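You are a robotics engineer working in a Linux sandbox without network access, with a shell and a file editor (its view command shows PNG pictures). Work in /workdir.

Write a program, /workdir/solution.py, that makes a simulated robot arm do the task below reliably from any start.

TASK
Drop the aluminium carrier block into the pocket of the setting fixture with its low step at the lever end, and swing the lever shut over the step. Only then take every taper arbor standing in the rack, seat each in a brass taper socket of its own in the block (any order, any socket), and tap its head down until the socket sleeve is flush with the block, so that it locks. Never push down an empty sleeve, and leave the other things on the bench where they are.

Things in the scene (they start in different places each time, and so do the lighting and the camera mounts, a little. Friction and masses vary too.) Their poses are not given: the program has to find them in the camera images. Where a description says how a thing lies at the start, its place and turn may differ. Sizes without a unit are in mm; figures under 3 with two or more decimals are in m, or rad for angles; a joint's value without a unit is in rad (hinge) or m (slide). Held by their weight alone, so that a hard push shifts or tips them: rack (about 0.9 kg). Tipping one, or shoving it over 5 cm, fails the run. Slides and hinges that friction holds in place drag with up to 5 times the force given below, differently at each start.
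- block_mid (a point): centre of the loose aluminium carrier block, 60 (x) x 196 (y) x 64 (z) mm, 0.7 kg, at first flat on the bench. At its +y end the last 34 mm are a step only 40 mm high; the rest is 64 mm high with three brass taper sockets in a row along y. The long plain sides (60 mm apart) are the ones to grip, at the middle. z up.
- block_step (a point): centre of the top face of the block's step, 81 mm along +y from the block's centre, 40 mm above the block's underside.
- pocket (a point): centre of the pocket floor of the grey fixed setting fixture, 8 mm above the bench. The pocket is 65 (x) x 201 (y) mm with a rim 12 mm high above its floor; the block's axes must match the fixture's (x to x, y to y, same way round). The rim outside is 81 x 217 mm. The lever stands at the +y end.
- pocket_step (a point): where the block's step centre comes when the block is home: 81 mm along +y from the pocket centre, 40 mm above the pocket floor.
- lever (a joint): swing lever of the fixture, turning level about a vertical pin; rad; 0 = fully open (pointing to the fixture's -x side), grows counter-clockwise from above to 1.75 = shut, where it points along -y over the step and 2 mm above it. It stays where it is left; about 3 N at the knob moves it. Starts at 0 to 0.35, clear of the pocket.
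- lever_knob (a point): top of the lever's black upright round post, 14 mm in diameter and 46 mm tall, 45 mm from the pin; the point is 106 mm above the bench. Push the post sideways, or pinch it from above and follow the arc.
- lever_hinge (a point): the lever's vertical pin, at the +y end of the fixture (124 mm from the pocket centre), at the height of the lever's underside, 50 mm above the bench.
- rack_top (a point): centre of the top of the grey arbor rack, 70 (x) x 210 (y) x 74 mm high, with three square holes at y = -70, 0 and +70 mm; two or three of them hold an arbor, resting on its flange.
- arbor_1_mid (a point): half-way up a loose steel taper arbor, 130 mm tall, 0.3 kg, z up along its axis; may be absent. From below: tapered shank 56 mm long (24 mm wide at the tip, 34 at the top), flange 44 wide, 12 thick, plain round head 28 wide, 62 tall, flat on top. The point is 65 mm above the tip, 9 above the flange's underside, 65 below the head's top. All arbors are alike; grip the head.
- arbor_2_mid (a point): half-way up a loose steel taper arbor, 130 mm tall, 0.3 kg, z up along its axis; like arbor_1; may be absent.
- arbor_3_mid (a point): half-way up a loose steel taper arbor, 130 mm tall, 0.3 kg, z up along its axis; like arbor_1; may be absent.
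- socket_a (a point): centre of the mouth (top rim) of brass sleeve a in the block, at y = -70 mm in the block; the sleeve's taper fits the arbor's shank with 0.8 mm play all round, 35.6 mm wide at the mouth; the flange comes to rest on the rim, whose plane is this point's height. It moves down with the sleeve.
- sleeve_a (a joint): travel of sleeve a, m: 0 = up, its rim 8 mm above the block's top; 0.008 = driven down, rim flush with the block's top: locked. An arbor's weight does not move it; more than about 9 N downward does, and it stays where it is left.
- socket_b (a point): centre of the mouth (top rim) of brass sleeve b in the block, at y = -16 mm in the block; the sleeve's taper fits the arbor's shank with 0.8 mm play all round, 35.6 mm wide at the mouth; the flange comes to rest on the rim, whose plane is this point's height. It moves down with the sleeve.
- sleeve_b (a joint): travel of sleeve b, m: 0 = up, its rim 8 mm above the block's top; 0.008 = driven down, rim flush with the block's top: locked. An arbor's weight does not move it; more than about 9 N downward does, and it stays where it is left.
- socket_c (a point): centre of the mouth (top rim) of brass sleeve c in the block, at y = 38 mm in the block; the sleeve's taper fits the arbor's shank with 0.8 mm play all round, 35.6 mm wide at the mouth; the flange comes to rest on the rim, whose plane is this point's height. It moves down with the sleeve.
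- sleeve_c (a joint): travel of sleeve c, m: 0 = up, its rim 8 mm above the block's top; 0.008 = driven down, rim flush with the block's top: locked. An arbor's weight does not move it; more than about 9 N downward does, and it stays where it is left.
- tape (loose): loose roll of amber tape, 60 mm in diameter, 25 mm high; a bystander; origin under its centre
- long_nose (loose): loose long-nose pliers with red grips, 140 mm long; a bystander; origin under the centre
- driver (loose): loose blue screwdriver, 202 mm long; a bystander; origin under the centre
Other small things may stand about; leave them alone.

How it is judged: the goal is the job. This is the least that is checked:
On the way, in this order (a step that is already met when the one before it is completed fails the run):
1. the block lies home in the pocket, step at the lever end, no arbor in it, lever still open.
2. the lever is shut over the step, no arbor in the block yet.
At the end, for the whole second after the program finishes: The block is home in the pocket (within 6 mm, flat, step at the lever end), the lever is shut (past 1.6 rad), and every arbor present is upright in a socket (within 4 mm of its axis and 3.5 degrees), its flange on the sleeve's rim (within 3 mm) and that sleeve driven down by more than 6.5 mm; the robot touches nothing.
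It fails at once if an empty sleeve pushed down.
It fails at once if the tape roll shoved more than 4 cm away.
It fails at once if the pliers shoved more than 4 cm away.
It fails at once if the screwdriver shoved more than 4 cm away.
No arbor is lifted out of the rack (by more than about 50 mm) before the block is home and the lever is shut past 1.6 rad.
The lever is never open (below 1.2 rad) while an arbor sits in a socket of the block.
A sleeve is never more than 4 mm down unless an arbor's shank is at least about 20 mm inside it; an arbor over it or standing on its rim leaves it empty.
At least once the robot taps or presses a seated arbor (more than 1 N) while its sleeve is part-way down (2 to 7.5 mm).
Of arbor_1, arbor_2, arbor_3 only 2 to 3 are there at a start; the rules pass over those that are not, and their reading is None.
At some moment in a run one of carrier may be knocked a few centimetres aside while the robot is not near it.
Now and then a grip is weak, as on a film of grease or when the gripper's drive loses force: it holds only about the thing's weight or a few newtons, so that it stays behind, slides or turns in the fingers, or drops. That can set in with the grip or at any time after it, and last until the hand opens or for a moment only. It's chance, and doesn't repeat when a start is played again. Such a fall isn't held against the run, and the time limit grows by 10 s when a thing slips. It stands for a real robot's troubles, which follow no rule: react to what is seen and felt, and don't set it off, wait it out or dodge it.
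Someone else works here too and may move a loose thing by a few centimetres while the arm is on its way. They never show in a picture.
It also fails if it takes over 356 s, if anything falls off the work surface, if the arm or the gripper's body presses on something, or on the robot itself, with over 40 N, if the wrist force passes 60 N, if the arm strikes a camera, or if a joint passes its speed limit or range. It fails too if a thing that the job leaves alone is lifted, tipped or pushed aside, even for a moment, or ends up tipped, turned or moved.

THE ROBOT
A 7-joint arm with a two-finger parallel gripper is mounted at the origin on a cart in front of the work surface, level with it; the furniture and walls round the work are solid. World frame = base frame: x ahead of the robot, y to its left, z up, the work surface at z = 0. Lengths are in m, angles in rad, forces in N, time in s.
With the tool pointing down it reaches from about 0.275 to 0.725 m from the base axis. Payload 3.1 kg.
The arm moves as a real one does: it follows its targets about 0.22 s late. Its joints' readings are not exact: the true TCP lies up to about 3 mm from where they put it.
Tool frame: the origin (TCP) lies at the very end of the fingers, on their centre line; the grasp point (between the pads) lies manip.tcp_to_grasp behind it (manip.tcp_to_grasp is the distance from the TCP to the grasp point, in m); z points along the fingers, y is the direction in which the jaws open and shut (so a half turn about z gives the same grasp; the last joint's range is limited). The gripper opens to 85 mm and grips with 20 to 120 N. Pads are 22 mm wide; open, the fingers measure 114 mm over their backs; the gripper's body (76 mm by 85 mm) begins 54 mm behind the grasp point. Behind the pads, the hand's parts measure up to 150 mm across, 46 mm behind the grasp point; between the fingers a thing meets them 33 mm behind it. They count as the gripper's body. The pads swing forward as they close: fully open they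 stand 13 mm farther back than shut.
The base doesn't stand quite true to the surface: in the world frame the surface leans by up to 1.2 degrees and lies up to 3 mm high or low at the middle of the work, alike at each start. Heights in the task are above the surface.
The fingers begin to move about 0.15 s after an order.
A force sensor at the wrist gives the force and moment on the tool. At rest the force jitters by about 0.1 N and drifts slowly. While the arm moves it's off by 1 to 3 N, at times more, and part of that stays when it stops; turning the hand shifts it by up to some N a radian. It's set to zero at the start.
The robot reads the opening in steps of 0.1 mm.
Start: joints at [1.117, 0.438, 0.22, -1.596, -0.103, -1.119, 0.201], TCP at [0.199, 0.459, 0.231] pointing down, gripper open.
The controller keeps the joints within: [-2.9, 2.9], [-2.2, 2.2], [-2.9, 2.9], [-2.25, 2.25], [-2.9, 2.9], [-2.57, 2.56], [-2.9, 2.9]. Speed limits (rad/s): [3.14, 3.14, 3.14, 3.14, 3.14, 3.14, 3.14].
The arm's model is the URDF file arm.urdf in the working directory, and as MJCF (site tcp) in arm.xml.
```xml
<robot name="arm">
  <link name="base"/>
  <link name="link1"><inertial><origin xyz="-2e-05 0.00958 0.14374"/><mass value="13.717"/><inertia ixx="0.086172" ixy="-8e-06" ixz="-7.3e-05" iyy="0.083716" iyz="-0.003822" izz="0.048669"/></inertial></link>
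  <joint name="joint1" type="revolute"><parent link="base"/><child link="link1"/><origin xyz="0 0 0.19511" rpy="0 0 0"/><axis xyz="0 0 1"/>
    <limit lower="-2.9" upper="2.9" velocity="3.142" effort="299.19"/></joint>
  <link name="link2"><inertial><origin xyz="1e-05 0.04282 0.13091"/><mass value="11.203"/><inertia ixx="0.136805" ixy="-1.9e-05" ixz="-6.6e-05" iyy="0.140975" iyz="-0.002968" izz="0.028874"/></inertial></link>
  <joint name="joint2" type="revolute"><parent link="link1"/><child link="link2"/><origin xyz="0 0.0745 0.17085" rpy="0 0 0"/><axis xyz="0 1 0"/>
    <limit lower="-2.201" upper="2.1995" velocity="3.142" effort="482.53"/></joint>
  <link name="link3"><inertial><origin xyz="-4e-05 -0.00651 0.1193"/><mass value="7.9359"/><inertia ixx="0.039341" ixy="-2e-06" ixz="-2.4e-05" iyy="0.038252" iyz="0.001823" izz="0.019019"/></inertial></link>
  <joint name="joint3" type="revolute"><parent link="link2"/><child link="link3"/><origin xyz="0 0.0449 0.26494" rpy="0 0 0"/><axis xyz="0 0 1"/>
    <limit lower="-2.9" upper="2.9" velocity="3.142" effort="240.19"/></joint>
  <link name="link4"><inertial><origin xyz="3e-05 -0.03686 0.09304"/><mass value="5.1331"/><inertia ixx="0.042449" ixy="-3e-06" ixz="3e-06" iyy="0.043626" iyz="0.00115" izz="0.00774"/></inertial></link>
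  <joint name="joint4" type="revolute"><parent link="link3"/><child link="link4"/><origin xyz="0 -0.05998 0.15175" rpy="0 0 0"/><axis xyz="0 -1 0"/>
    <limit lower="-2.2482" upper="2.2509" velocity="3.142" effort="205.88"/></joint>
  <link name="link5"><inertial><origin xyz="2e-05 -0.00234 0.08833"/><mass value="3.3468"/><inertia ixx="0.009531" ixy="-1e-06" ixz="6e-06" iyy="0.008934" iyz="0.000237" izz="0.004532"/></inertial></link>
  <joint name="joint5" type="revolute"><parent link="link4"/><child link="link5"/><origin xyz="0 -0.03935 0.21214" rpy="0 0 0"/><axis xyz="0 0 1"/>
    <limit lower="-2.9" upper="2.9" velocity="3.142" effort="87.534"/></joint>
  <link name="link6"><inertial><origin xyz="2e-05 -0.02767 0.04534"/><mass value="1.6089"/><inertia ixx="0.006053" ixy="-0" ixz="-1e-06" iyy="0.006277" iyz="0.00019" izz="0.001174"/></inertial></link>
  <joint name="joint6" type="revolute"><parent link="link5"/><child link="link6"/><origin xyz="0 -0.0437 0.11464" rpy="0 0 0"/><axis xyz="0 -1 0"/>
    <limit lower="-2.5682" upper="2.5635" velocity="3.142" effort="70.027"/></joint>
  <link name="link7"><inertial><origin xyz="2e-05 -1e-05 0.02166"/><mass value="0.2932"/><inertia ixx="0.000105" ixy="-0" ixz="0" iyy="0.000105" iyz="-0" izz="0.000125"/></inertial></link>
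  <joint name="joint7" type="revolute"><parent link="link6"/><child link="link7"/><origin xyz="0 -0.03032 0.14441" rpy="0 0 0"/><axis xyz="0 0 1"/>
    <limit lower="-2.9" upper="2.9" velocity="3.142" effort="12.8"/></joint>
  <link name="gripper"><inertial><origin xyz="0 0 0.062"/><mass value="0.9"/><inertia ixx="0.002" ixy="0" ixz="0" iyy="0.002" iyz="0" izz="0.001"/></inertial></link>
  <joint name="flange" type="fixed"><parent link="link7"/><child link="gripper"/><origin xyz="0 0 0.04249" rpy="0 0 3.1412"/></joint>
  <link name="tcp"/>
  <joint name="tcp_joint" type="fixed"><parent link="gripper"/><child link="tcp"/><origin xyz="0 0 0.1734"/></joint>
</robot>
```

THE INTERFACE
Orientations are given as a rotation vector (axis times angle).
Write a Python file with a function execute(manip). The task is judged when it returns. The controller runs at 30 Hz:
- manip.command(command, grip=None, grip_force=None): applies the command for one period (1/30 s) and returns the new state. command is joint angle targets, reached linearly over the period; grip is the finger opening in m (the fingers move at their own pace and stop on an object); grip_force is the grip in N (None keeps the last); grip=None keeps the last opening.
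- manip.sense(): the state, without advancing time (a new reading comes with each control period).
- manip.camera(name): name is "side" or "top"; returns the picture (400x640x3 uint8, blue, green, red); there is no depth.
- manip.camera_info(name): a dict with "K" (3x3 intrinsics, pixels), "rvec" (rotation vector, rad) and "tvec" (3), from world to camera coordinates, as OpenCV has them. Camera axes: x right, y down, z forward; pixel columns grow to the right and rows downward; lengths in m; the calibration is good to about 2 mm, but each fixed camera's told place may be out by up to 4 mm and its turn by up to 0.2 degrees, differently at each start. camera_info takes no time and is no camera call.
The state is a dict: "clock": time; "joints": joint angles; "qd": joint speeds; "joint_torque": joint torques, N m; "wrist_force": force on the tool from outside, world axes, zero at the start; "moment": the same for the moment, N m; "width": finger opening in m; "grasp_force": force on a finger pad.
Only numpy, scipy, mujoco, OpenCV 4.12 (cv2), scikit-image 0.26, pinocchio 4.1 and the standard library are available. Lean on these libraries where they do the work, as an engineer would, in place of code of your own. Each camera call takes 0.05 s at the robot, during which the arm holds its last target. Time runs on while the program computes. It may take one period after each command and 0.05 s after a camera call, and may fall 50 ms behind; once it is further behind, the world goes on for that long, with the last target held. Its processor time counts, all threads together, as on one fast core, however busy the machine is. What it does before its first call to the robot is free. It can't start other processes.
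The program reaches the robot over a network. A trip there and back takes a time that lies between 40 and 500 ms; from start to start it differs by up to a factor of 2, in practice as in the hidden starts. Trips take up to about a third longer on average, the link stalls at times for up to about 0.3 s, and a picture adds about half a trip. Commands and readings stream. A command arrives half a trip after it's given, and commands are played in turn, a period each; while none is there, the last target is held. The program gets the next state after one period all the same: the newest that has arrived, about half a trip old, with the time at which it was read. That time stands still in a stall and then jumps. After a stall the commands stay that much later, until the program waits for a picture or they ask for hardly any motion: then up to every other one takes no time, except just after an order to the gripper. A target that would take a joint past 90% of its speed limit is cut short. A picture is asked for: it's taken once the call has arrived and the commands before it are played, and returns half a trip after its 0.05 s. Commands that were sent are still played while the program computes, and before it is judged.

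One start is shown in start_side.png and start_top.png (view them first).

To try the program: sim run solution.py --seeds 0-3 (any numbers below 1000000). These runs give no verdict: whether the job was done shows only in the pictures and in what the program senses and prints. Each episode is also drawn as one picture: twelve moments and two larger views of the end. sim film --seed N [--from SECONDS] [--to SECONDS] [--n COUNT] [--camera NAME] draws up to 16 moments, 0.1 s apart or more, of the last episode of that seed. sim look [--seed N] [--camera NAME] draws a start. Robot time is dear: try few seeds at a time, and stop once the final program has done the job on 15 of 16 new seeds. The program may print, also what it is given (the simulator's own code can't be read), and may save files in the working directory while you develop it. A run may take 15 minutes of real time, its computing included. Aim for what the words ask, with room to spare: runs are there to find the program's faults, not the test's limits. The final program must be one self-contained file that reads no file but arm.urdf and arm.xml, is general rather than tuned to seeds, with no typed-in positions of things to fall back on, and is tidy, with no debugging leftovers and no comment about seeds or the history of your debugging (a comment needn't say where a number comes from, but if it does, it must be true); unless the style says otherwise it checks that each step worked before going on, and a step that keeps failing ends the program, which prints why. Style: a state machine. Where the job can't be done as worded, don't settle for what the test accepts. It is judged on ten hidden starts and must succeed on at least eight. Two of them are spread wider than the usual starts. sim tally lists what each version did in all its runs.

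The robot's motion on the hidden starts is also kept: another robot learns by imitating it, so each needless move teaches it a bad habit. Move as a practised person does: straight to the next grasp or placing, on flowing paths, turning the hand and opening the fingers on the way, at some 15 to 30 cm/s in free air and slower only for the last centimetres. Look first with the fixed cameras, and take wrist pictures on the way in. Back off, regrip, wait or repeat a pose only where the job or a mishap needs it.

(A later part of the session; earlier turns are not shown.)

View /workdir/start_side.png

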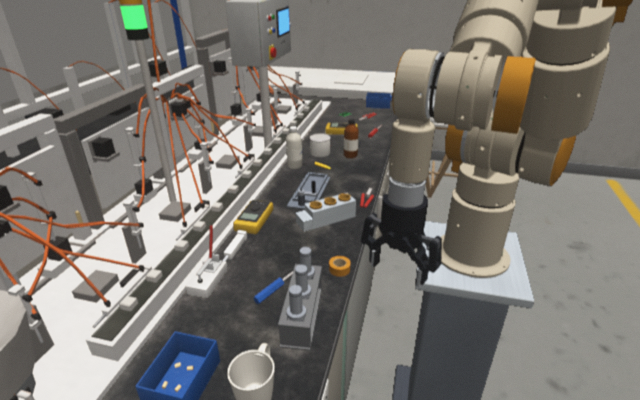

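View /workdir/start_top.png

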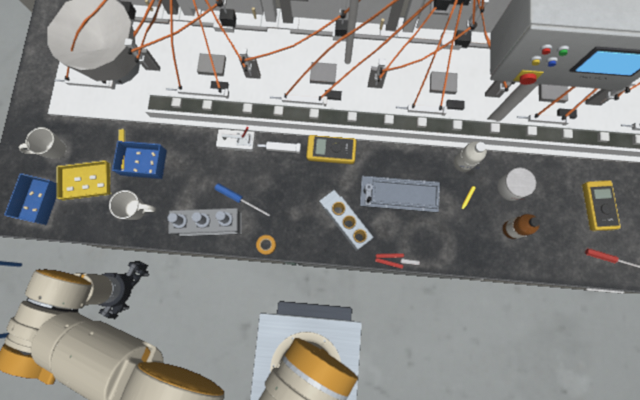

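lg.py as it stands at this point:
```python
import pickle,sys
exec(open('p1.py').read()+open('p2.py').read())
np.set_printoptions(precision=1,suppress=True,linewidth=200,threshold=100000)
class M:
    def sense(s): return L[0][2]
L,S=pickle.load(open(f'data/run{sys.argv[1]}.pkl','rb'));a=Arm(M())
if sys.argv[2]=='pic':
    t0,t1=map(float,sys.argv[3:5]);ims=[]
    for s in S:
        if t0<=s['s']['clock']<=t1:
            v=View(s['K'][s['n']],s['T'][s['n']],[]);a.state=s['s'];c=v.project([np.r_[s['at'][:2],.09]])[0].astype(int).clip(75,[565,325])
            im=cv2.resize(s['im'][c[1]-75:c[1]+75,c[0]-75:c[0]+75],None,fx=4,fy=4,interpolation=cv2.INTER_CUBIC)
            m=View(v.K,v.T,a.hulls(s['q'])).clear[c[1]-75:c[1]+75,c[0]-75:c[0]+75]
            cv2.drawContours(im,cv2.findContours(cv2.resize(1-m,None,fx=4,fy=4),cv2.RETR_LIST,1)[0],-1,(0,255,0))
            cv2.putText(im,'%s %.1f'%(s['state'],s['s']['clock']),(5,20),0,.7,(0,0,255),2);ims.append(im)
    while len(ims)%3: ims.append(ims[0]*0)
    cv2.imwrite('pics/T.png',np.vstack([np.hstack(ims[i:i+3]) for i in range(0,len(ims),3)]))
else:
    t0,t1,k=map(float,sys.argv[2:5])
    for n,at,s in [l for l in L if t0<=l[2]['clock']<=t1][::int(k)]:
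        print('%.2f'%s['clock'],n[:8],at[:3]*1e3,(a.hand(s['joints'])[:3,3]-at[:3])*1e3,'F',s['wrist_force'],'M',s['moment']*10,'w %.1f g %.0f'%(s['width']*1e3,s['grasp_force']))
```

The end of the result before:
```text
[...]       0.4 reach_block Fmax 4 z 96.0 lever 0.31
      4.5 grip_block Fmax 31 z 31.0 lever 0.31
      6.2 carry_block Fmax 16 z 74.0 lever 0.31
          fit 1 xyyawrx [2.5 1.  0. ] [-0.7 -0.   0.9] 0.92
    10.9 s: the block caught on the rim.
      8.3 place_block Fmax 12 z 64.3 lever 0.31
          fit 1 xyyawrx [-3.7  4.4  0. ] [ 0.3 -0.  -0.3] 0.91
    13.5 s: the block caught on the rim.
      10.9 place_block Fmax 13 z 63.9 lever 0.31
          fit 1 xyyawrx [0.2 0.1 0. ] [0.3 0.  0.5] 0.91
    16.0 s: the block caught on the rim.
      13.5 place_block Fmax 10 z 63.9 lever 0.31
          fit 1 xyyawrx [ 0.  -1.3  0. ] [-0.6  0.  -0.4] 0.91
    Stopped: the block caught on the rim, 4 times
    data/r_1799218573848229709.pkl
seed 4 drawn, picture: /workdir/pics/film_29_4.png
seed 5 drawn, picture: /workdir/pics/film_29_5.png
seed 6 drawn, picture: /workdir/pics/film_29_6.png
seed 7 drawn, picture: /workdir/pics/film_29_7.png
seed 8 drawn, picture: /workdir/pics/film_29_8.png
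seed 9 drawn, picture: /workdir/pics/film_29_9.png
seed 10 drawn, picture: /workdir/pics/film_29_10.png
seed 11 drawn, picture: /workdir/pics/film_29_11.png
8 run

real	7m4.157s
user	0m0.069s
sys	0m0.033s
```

```bash
cd /workdir; python lg.py 8 26.6 29 3; python lg.py 11 10.4 11.3 2;  python lg.py 11 13.1 13.9 2; python lg.py 11 pic 0 12; sim film --seed 8 --from 27.2 --to 28.5 --n 12 --camera side
```

View /workdir/pics/T.png

```text
26.62 carry_ar [ 481.4 -352.9  190.8] [ 18.1 101.4  25.5] F [ 2.   0.6 -2.6] M [-0.1 -0.1  0.2] w 26.8 g 54
26.72 carry_ar [ 481.1 -355.3  190. ] [15.  81.8 24.2] F [ 2.   0.4 -1.5] M [-0.3  0.1  0.3] w 26.8 g 54
26.82 seat_arb [ 481.1 -355.3  190. ] [11.1 57.7 19.1] F [ 2.6  1.4 -2.9] M [-0.4  0.1  0.3] w 26.8 g 54
26.91 seat_arb [ 481.1 -355.3  190. ] [ 7.2 36.8 12.8] F [ 1.1 -0.2 -3.5] M [-1.   0.1  0.3] w 26.8 g 54
27.02 seat_arb [ 481.1 -355.3  190. ] [ 3.1 17.6  6.2] F [ 1.1 -0.8 -3.5] M [-1.5  0.5  0.2] w 26.8 g 54
27.12 seat_arb [ 481.1 -355.3  190. ] [1.1 7.7 2.6] F [ 2.8 -1.5 -3.3] M [-1.2  0.3  0.3] w 26.8 g 54
27.23 seat_arb [ 481.1 -355.3  190. ] [0.8 3.6 1.2] F [ 2.2 -0.6 -3.5] M [-0.7  0.1  0.3] w 26.8 g 54
27.55 seat_arb [ 481.1 -355.3  190. ] [0.5 0.9 0.4] F [ 2.  -0.2 -3.2] M [-0.3  0.1  0.3] w 26.8 g 54
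27.66 seat_arb [ 481.1 -355.5  189.5] [0.3 0.6 0.7] F [ 1.8 -0.2 -3.2] M [-0.3  0.1  0.3] w 26.8 g 54
27.74 seat_arb [ 481.  -356.   187.4] [0.2 1.  2.7] F [ 1.7 -0.3 -3.3] M [-0.3  0.1  0.2] w 26.8 g 54
27.85 seat_arb [ 481.  -356.9  183. ] [0.1 1.8 7. ] F [ 1.9 -0.3 -3.3] M [-0.5 -0.1  0.3] w 26.8 g 54
27.96 seat_arb [ 481.  -357.7  176.2] [-0.1  2.5 13.3] F [ 1.5 -0.2 -3.1] M [-0.1  0.   0.2] w 26.8 g 54
28.05 seat_arb [ 481.  -358.   167.3] [-0.5  2.8 20.8] F [ 1.1  0.1 -3.1] M [0.1 0.3 0.3] w 26.8 g 54
28.15 seat_arb [ 481.  -358.   157.4] [ 1.1  1.  27.6] F [ 1.  -0.6 -3.1] M [-0.4 -0.1  0.3] w 26.8 g 54
28.26 seat_arb [ 481.  -358.   147.4] [ 1.6 -0.1 31.1] F [ 1.6 -0.5 -3.2] M [-0.3 -0.1  0.2] w 26.8 g 54
28.35 seat_arb [ 481.  -358.   137.6] [ 0.6 -0.  32.7] F [1.4 1.5 7.4] M [ 2.8 -1.4  0.3] w 26.8 g 56
28.45 seat_arb [ 481.  -358.   129.3] [ 0.7 -0.7 33.2] F [ 2.5  3.9 19.9] M [ 9.9 -1.   0.4] w 26.8 g 57
10.40 place_bl [ 624.7 -278.1   52.5] [-0.  -0.6 -0.6] F [-0.6  0.2 -0.9] M [-4.2  5.1 -1. ] w 59.1 g 63
10.47 place_bl [ 624.7 -278.1   53.3] [ 0.1 -0.6 -1.7] F [-0.5  0.8  0.4] M [-5.5  5.1 -0.6] w 59.1 g 64
10.53 place_bl [ 624.7 -278.1   55.5] [ 0.5 -0.5 -4.3] F [ 1.8 -2.5 -6.3] M [-0.7 -1.7  0.5] w 59.1 g 63
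10.60 place_bl [ 624.7 -278.1   58.6] [ 0.5  0.5 -8.2] F [ 2.2 -0.6 -8.2] M [-1.8 -3.5  1.1] w 59.1 g 62
10.65 place_bl [ 624.7 -278.1   61.6] [  0.6   0.6 -10.8] F [ 0.3 -0.1 -6.8] M [-0.5 -0.1 -0. ] w 59.1 g 63
10.73 place_bl [ 624.7 -278.1   63.5] [  0.5   0.3 -13. ] F [ 1.5 -1.4 -7.7] M [-2.  -2.6  1.2] w 59.1 g 63
10.80 place_bl [ 624.7 -278.1   64.2] [  0.4   0.8 -13.5] F [ 3.5 -1.6 -7.9] M [-3.  -8.1  3.1] w 59.1 g 62
10.86 place_bl [ 624.7 -278.1   64.3] [  0.1   1.4 -13. ] F [ 7.6 -2.6 -9.4] M [ -5.  -18.6   6.8] w 59.1 g 62
10.93 place_bl [ 624.7 -278.1   64.3] [ -0.2   1.8 -10.8] F [ 6.6 -2.  -7.4] M [ -2.5 -10.3  -0.1] w 59.1 g 63
11.00 place_bl [ 624.7 -278.1   64.3] [-3.2  2.5 -8.7] F [ 0.7  0.3 -7.8] M [ 0.1 -0.4 -0.1] w 59.1 g 63
11.06 place_bl [ 624.7 -278.1   64.3] [-2.9  2.2 -6.9] F [-0.7 -0.4 -7.6] M [-0.3  1.3  0. ] w 59.1 g 63
11.13 place_bl [ 624.7 -278.1   64.3] [-1.1  1.6 -4. ] F [ 0.5  0.  -7.3] M [-0.4 -0.4 -0. ] w 59.1 g 63
11.20 place_bl [ 624.7 -278.1   64.3] [-0.5  0.9 -2.4] F [ 0.4 -0.5 -7.1] M [-0.6 -0.1 -0. ] w 59.1 g 63
13.11 place_bl [ 627.5 -282.9   55.1] [ 1.  -0.9 -3.2] F [-2.1  2.2  9.6] M [ 1.6  6.5 -0.4] w 59.1 g 65
13.11 place_bl [ 627.5 -282.9   58.2] [ 1.  -0.9 -6.3] F [-2.1  2.2  9.6] M [ 1.6  6.5 -0.4] w 59.1 g 65
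13.26 place_bl [ 627.5 -282.9   61.2] [ 1.  -0.9 -9.3] F [-2.1  2.1  9.2] M [ 1.6  6.4 -0.4] w 59.1 g 65
13.32 place_bl [ 627.5 -282.9   63.1] [  1.   -0.9 -11.3] F [-2.   2.1  9.2] M [ 1.4  6.2 -0.4] w 59.1 g 65
13.39 place_bl [ 627.5 -282.9   63.8] [  1.   -0.9 -12. ] F [-2.1  2.2  9.2] M [ 1.5  6.4 -0.5] w 59.1 g 65
13.46 place_bl [ 627.5 -282.9   63.9] [  1.   -0.9 -12.1] F [-0.3  1.3  7.1] M [-0.6  2.  -0.6] w 59.1 g 65
13.53 place_bl [ 627.5 -282.9   63.9] [  0.7  -0.8 -12. ] F [ 2.  -1.1 -2.2] M [-3.9 -2.5  0.3] w 59.1 g 64
13.59 place_bl [ 627.5 -282.9   63.9] [ -1.5  -0.2 -11.3] F [-0.5 -0.3 -8. ] M [ 0.3  0.6 -0.1] w 59.1 g 63
13.66 place_bl [ 627.5 -282.9   63.9] [-2.  -0.1 -8.5] F [-0.4 -0.9 -7.7] M [-0.4  1.1  0.1] w 59.1 g 63
13.72 place_bl [ 627.5 -282.9   63.9] [-0.7 -0.5 -5. ] F [ 0.2 -0.4 -6.6] M [-0.6 -0.4 -0. ] w 59.1 g 63
13.78 place_bl [ 627.5 -282.9   63.9] [-0.1 -0.7 -3. ] F [ 0.5  0.2 -6.7] M [-0.4 -0.4 -0. ] w 59.1 g 63
picture: /workdir/pics/part_0_8.png
```

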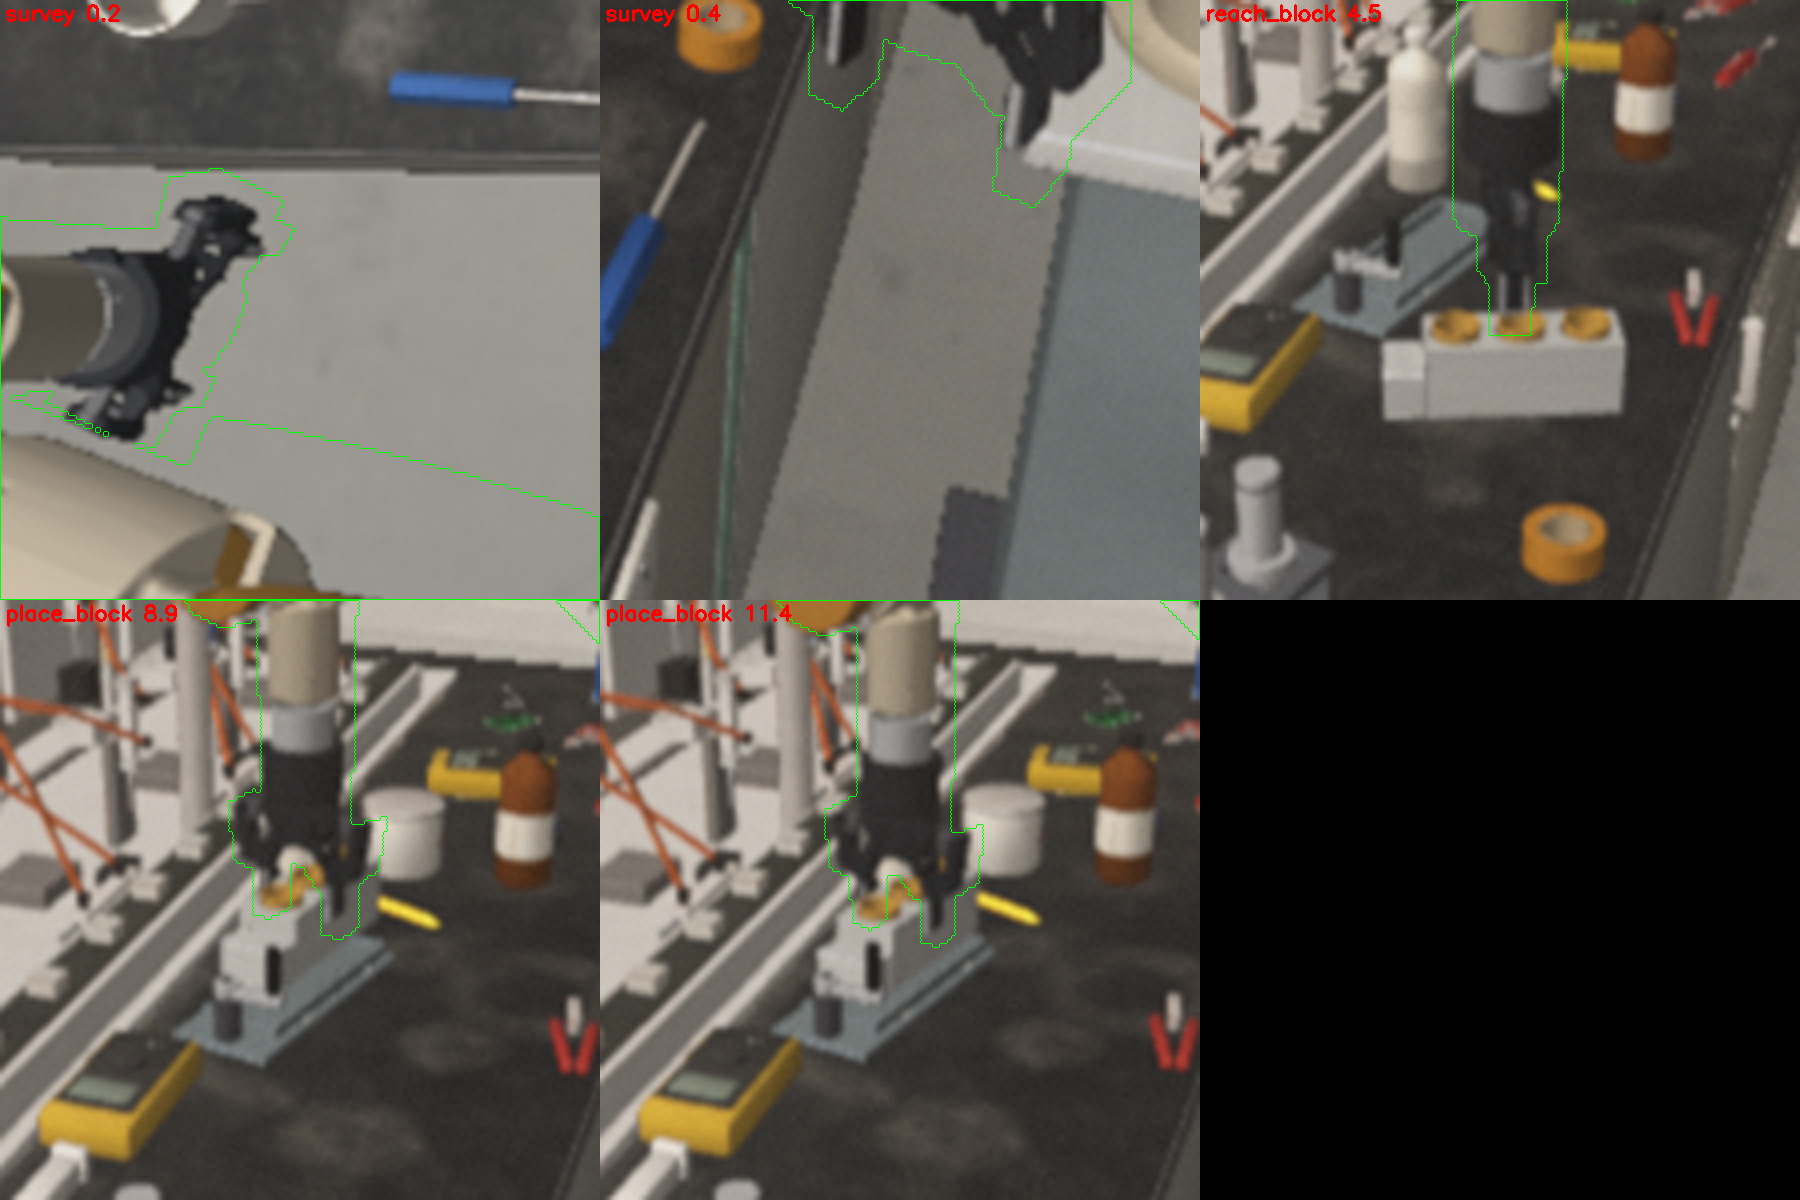

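View /workdir/pics/part_0_8.png

```bash
cd /workdir; python - <<'E'
import pickle,numpy as np
np.set_printoptions(precision=2,suppress=True)
for s in (4,5,6,7,9,10):
    L,S=pickle.load(open(f'data/run{s}.pkl','rb'))
    i=0
    while i<len(L):
        if L[i][0]=='seat_arbor':
            j=i
            while L[j][0]=='seat_arbor': j+=1
            k=j-8
            print(s,L[i][1][:2],'dF',L[k][2]['wrist_force']-L[i+25][2]['wrist_force'],'dM',L[k][2]['moment']-L[i+25][2]['moment']);i=j
        i+=1
E
```

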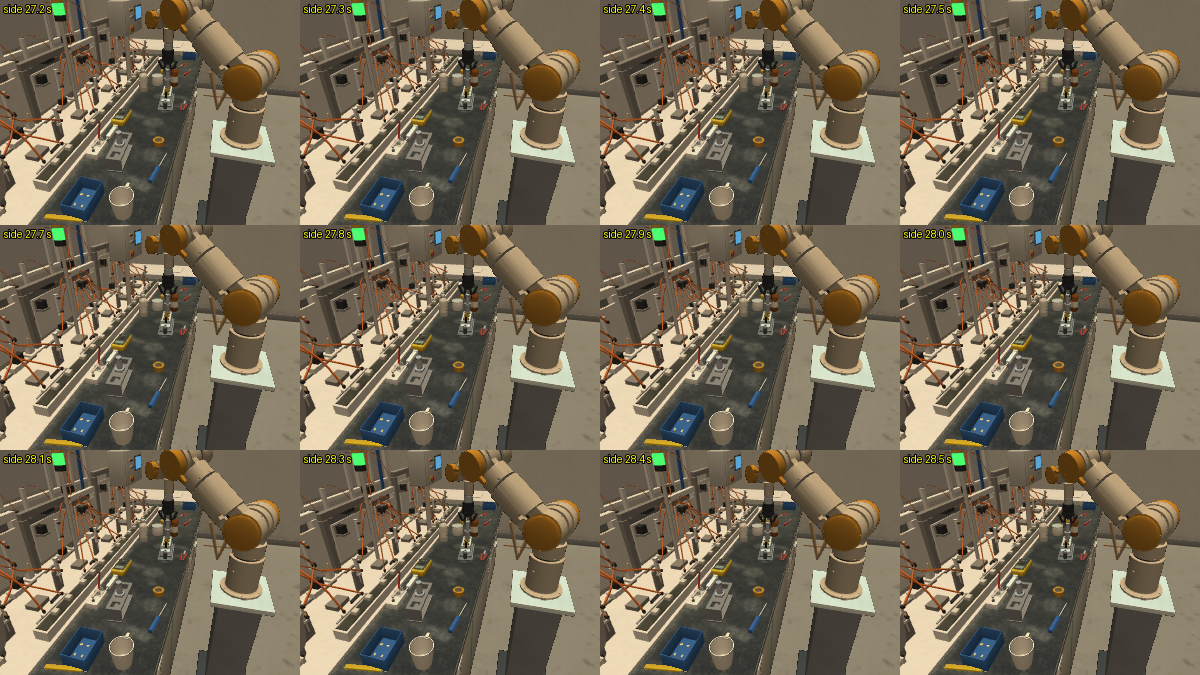

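```text
4 [ 0.54 -0.31] dF [-1.63  0.2   3.76] dM [0.35 0.61 0.  ]
4 [ 0.55 -0.26] dF [ 0.54 -3.64  1.1 ] dM [-0.91 -0.12 -0.  ]
5 [0.5  0.38] dF [-0.17 -0.39 -0.12] dM [-0.16 -0.02  0.01]
5 [0.5  0.33] dF [ 0.35 -1.75  0.77] dM [-0.55 -0.12 -0.02]
5 [0.49 0.27] dF [ 0.81 -1.7   0.  ] dM [-0.53 -0.16 -0.02]
6 [ 0.55 -0.43] dF [-1.94 -0.03  0.2 ] dM [-0.03  0.39  0.  ]
6 [ 0.56 -0.37] dF [-1.42  2.39  8.19] dM [ 0.76  0.42 -0.02]
6 [ 0.56 -0.32] dF [-1.47  2.66  5.65] dM [0.71 0.38 0.03]
7 [0.51 0.32] dF [ 0.19 -0.74  0.15] dM [-0.38 -0.11 -0.02]
7 [0.51 0.27] dF [ 1.65 -2.95  0.91] dM [-0.89 -0.38 -0.01]
7 [0.5  0.21] dF [-0.85 -0.58  4.8 ] dM [-0.13  0.16  0.  ]
9 [0.58 0.31] dF [-0.05 -1.08  0.92] dM [-0.37 -0.03 -0.  ]
9 [0.59 0.26] dF [ 0.43 -2.38  0.63] dM [-0.59 -0.12  0.  ]
9 [0.59 0.21] dF [-0.23 -2.11  0.29] dM [-0.72 -0.03 -0.02]
10 [ 0.51 -0.23] dF [-0.83  1.69  6.59] dM [0.51 0.17 0.01]
10 [ 0.51 -0.18] dF [-0.46  2.92  7.25] dM [0.62 0.16 0.01]
```

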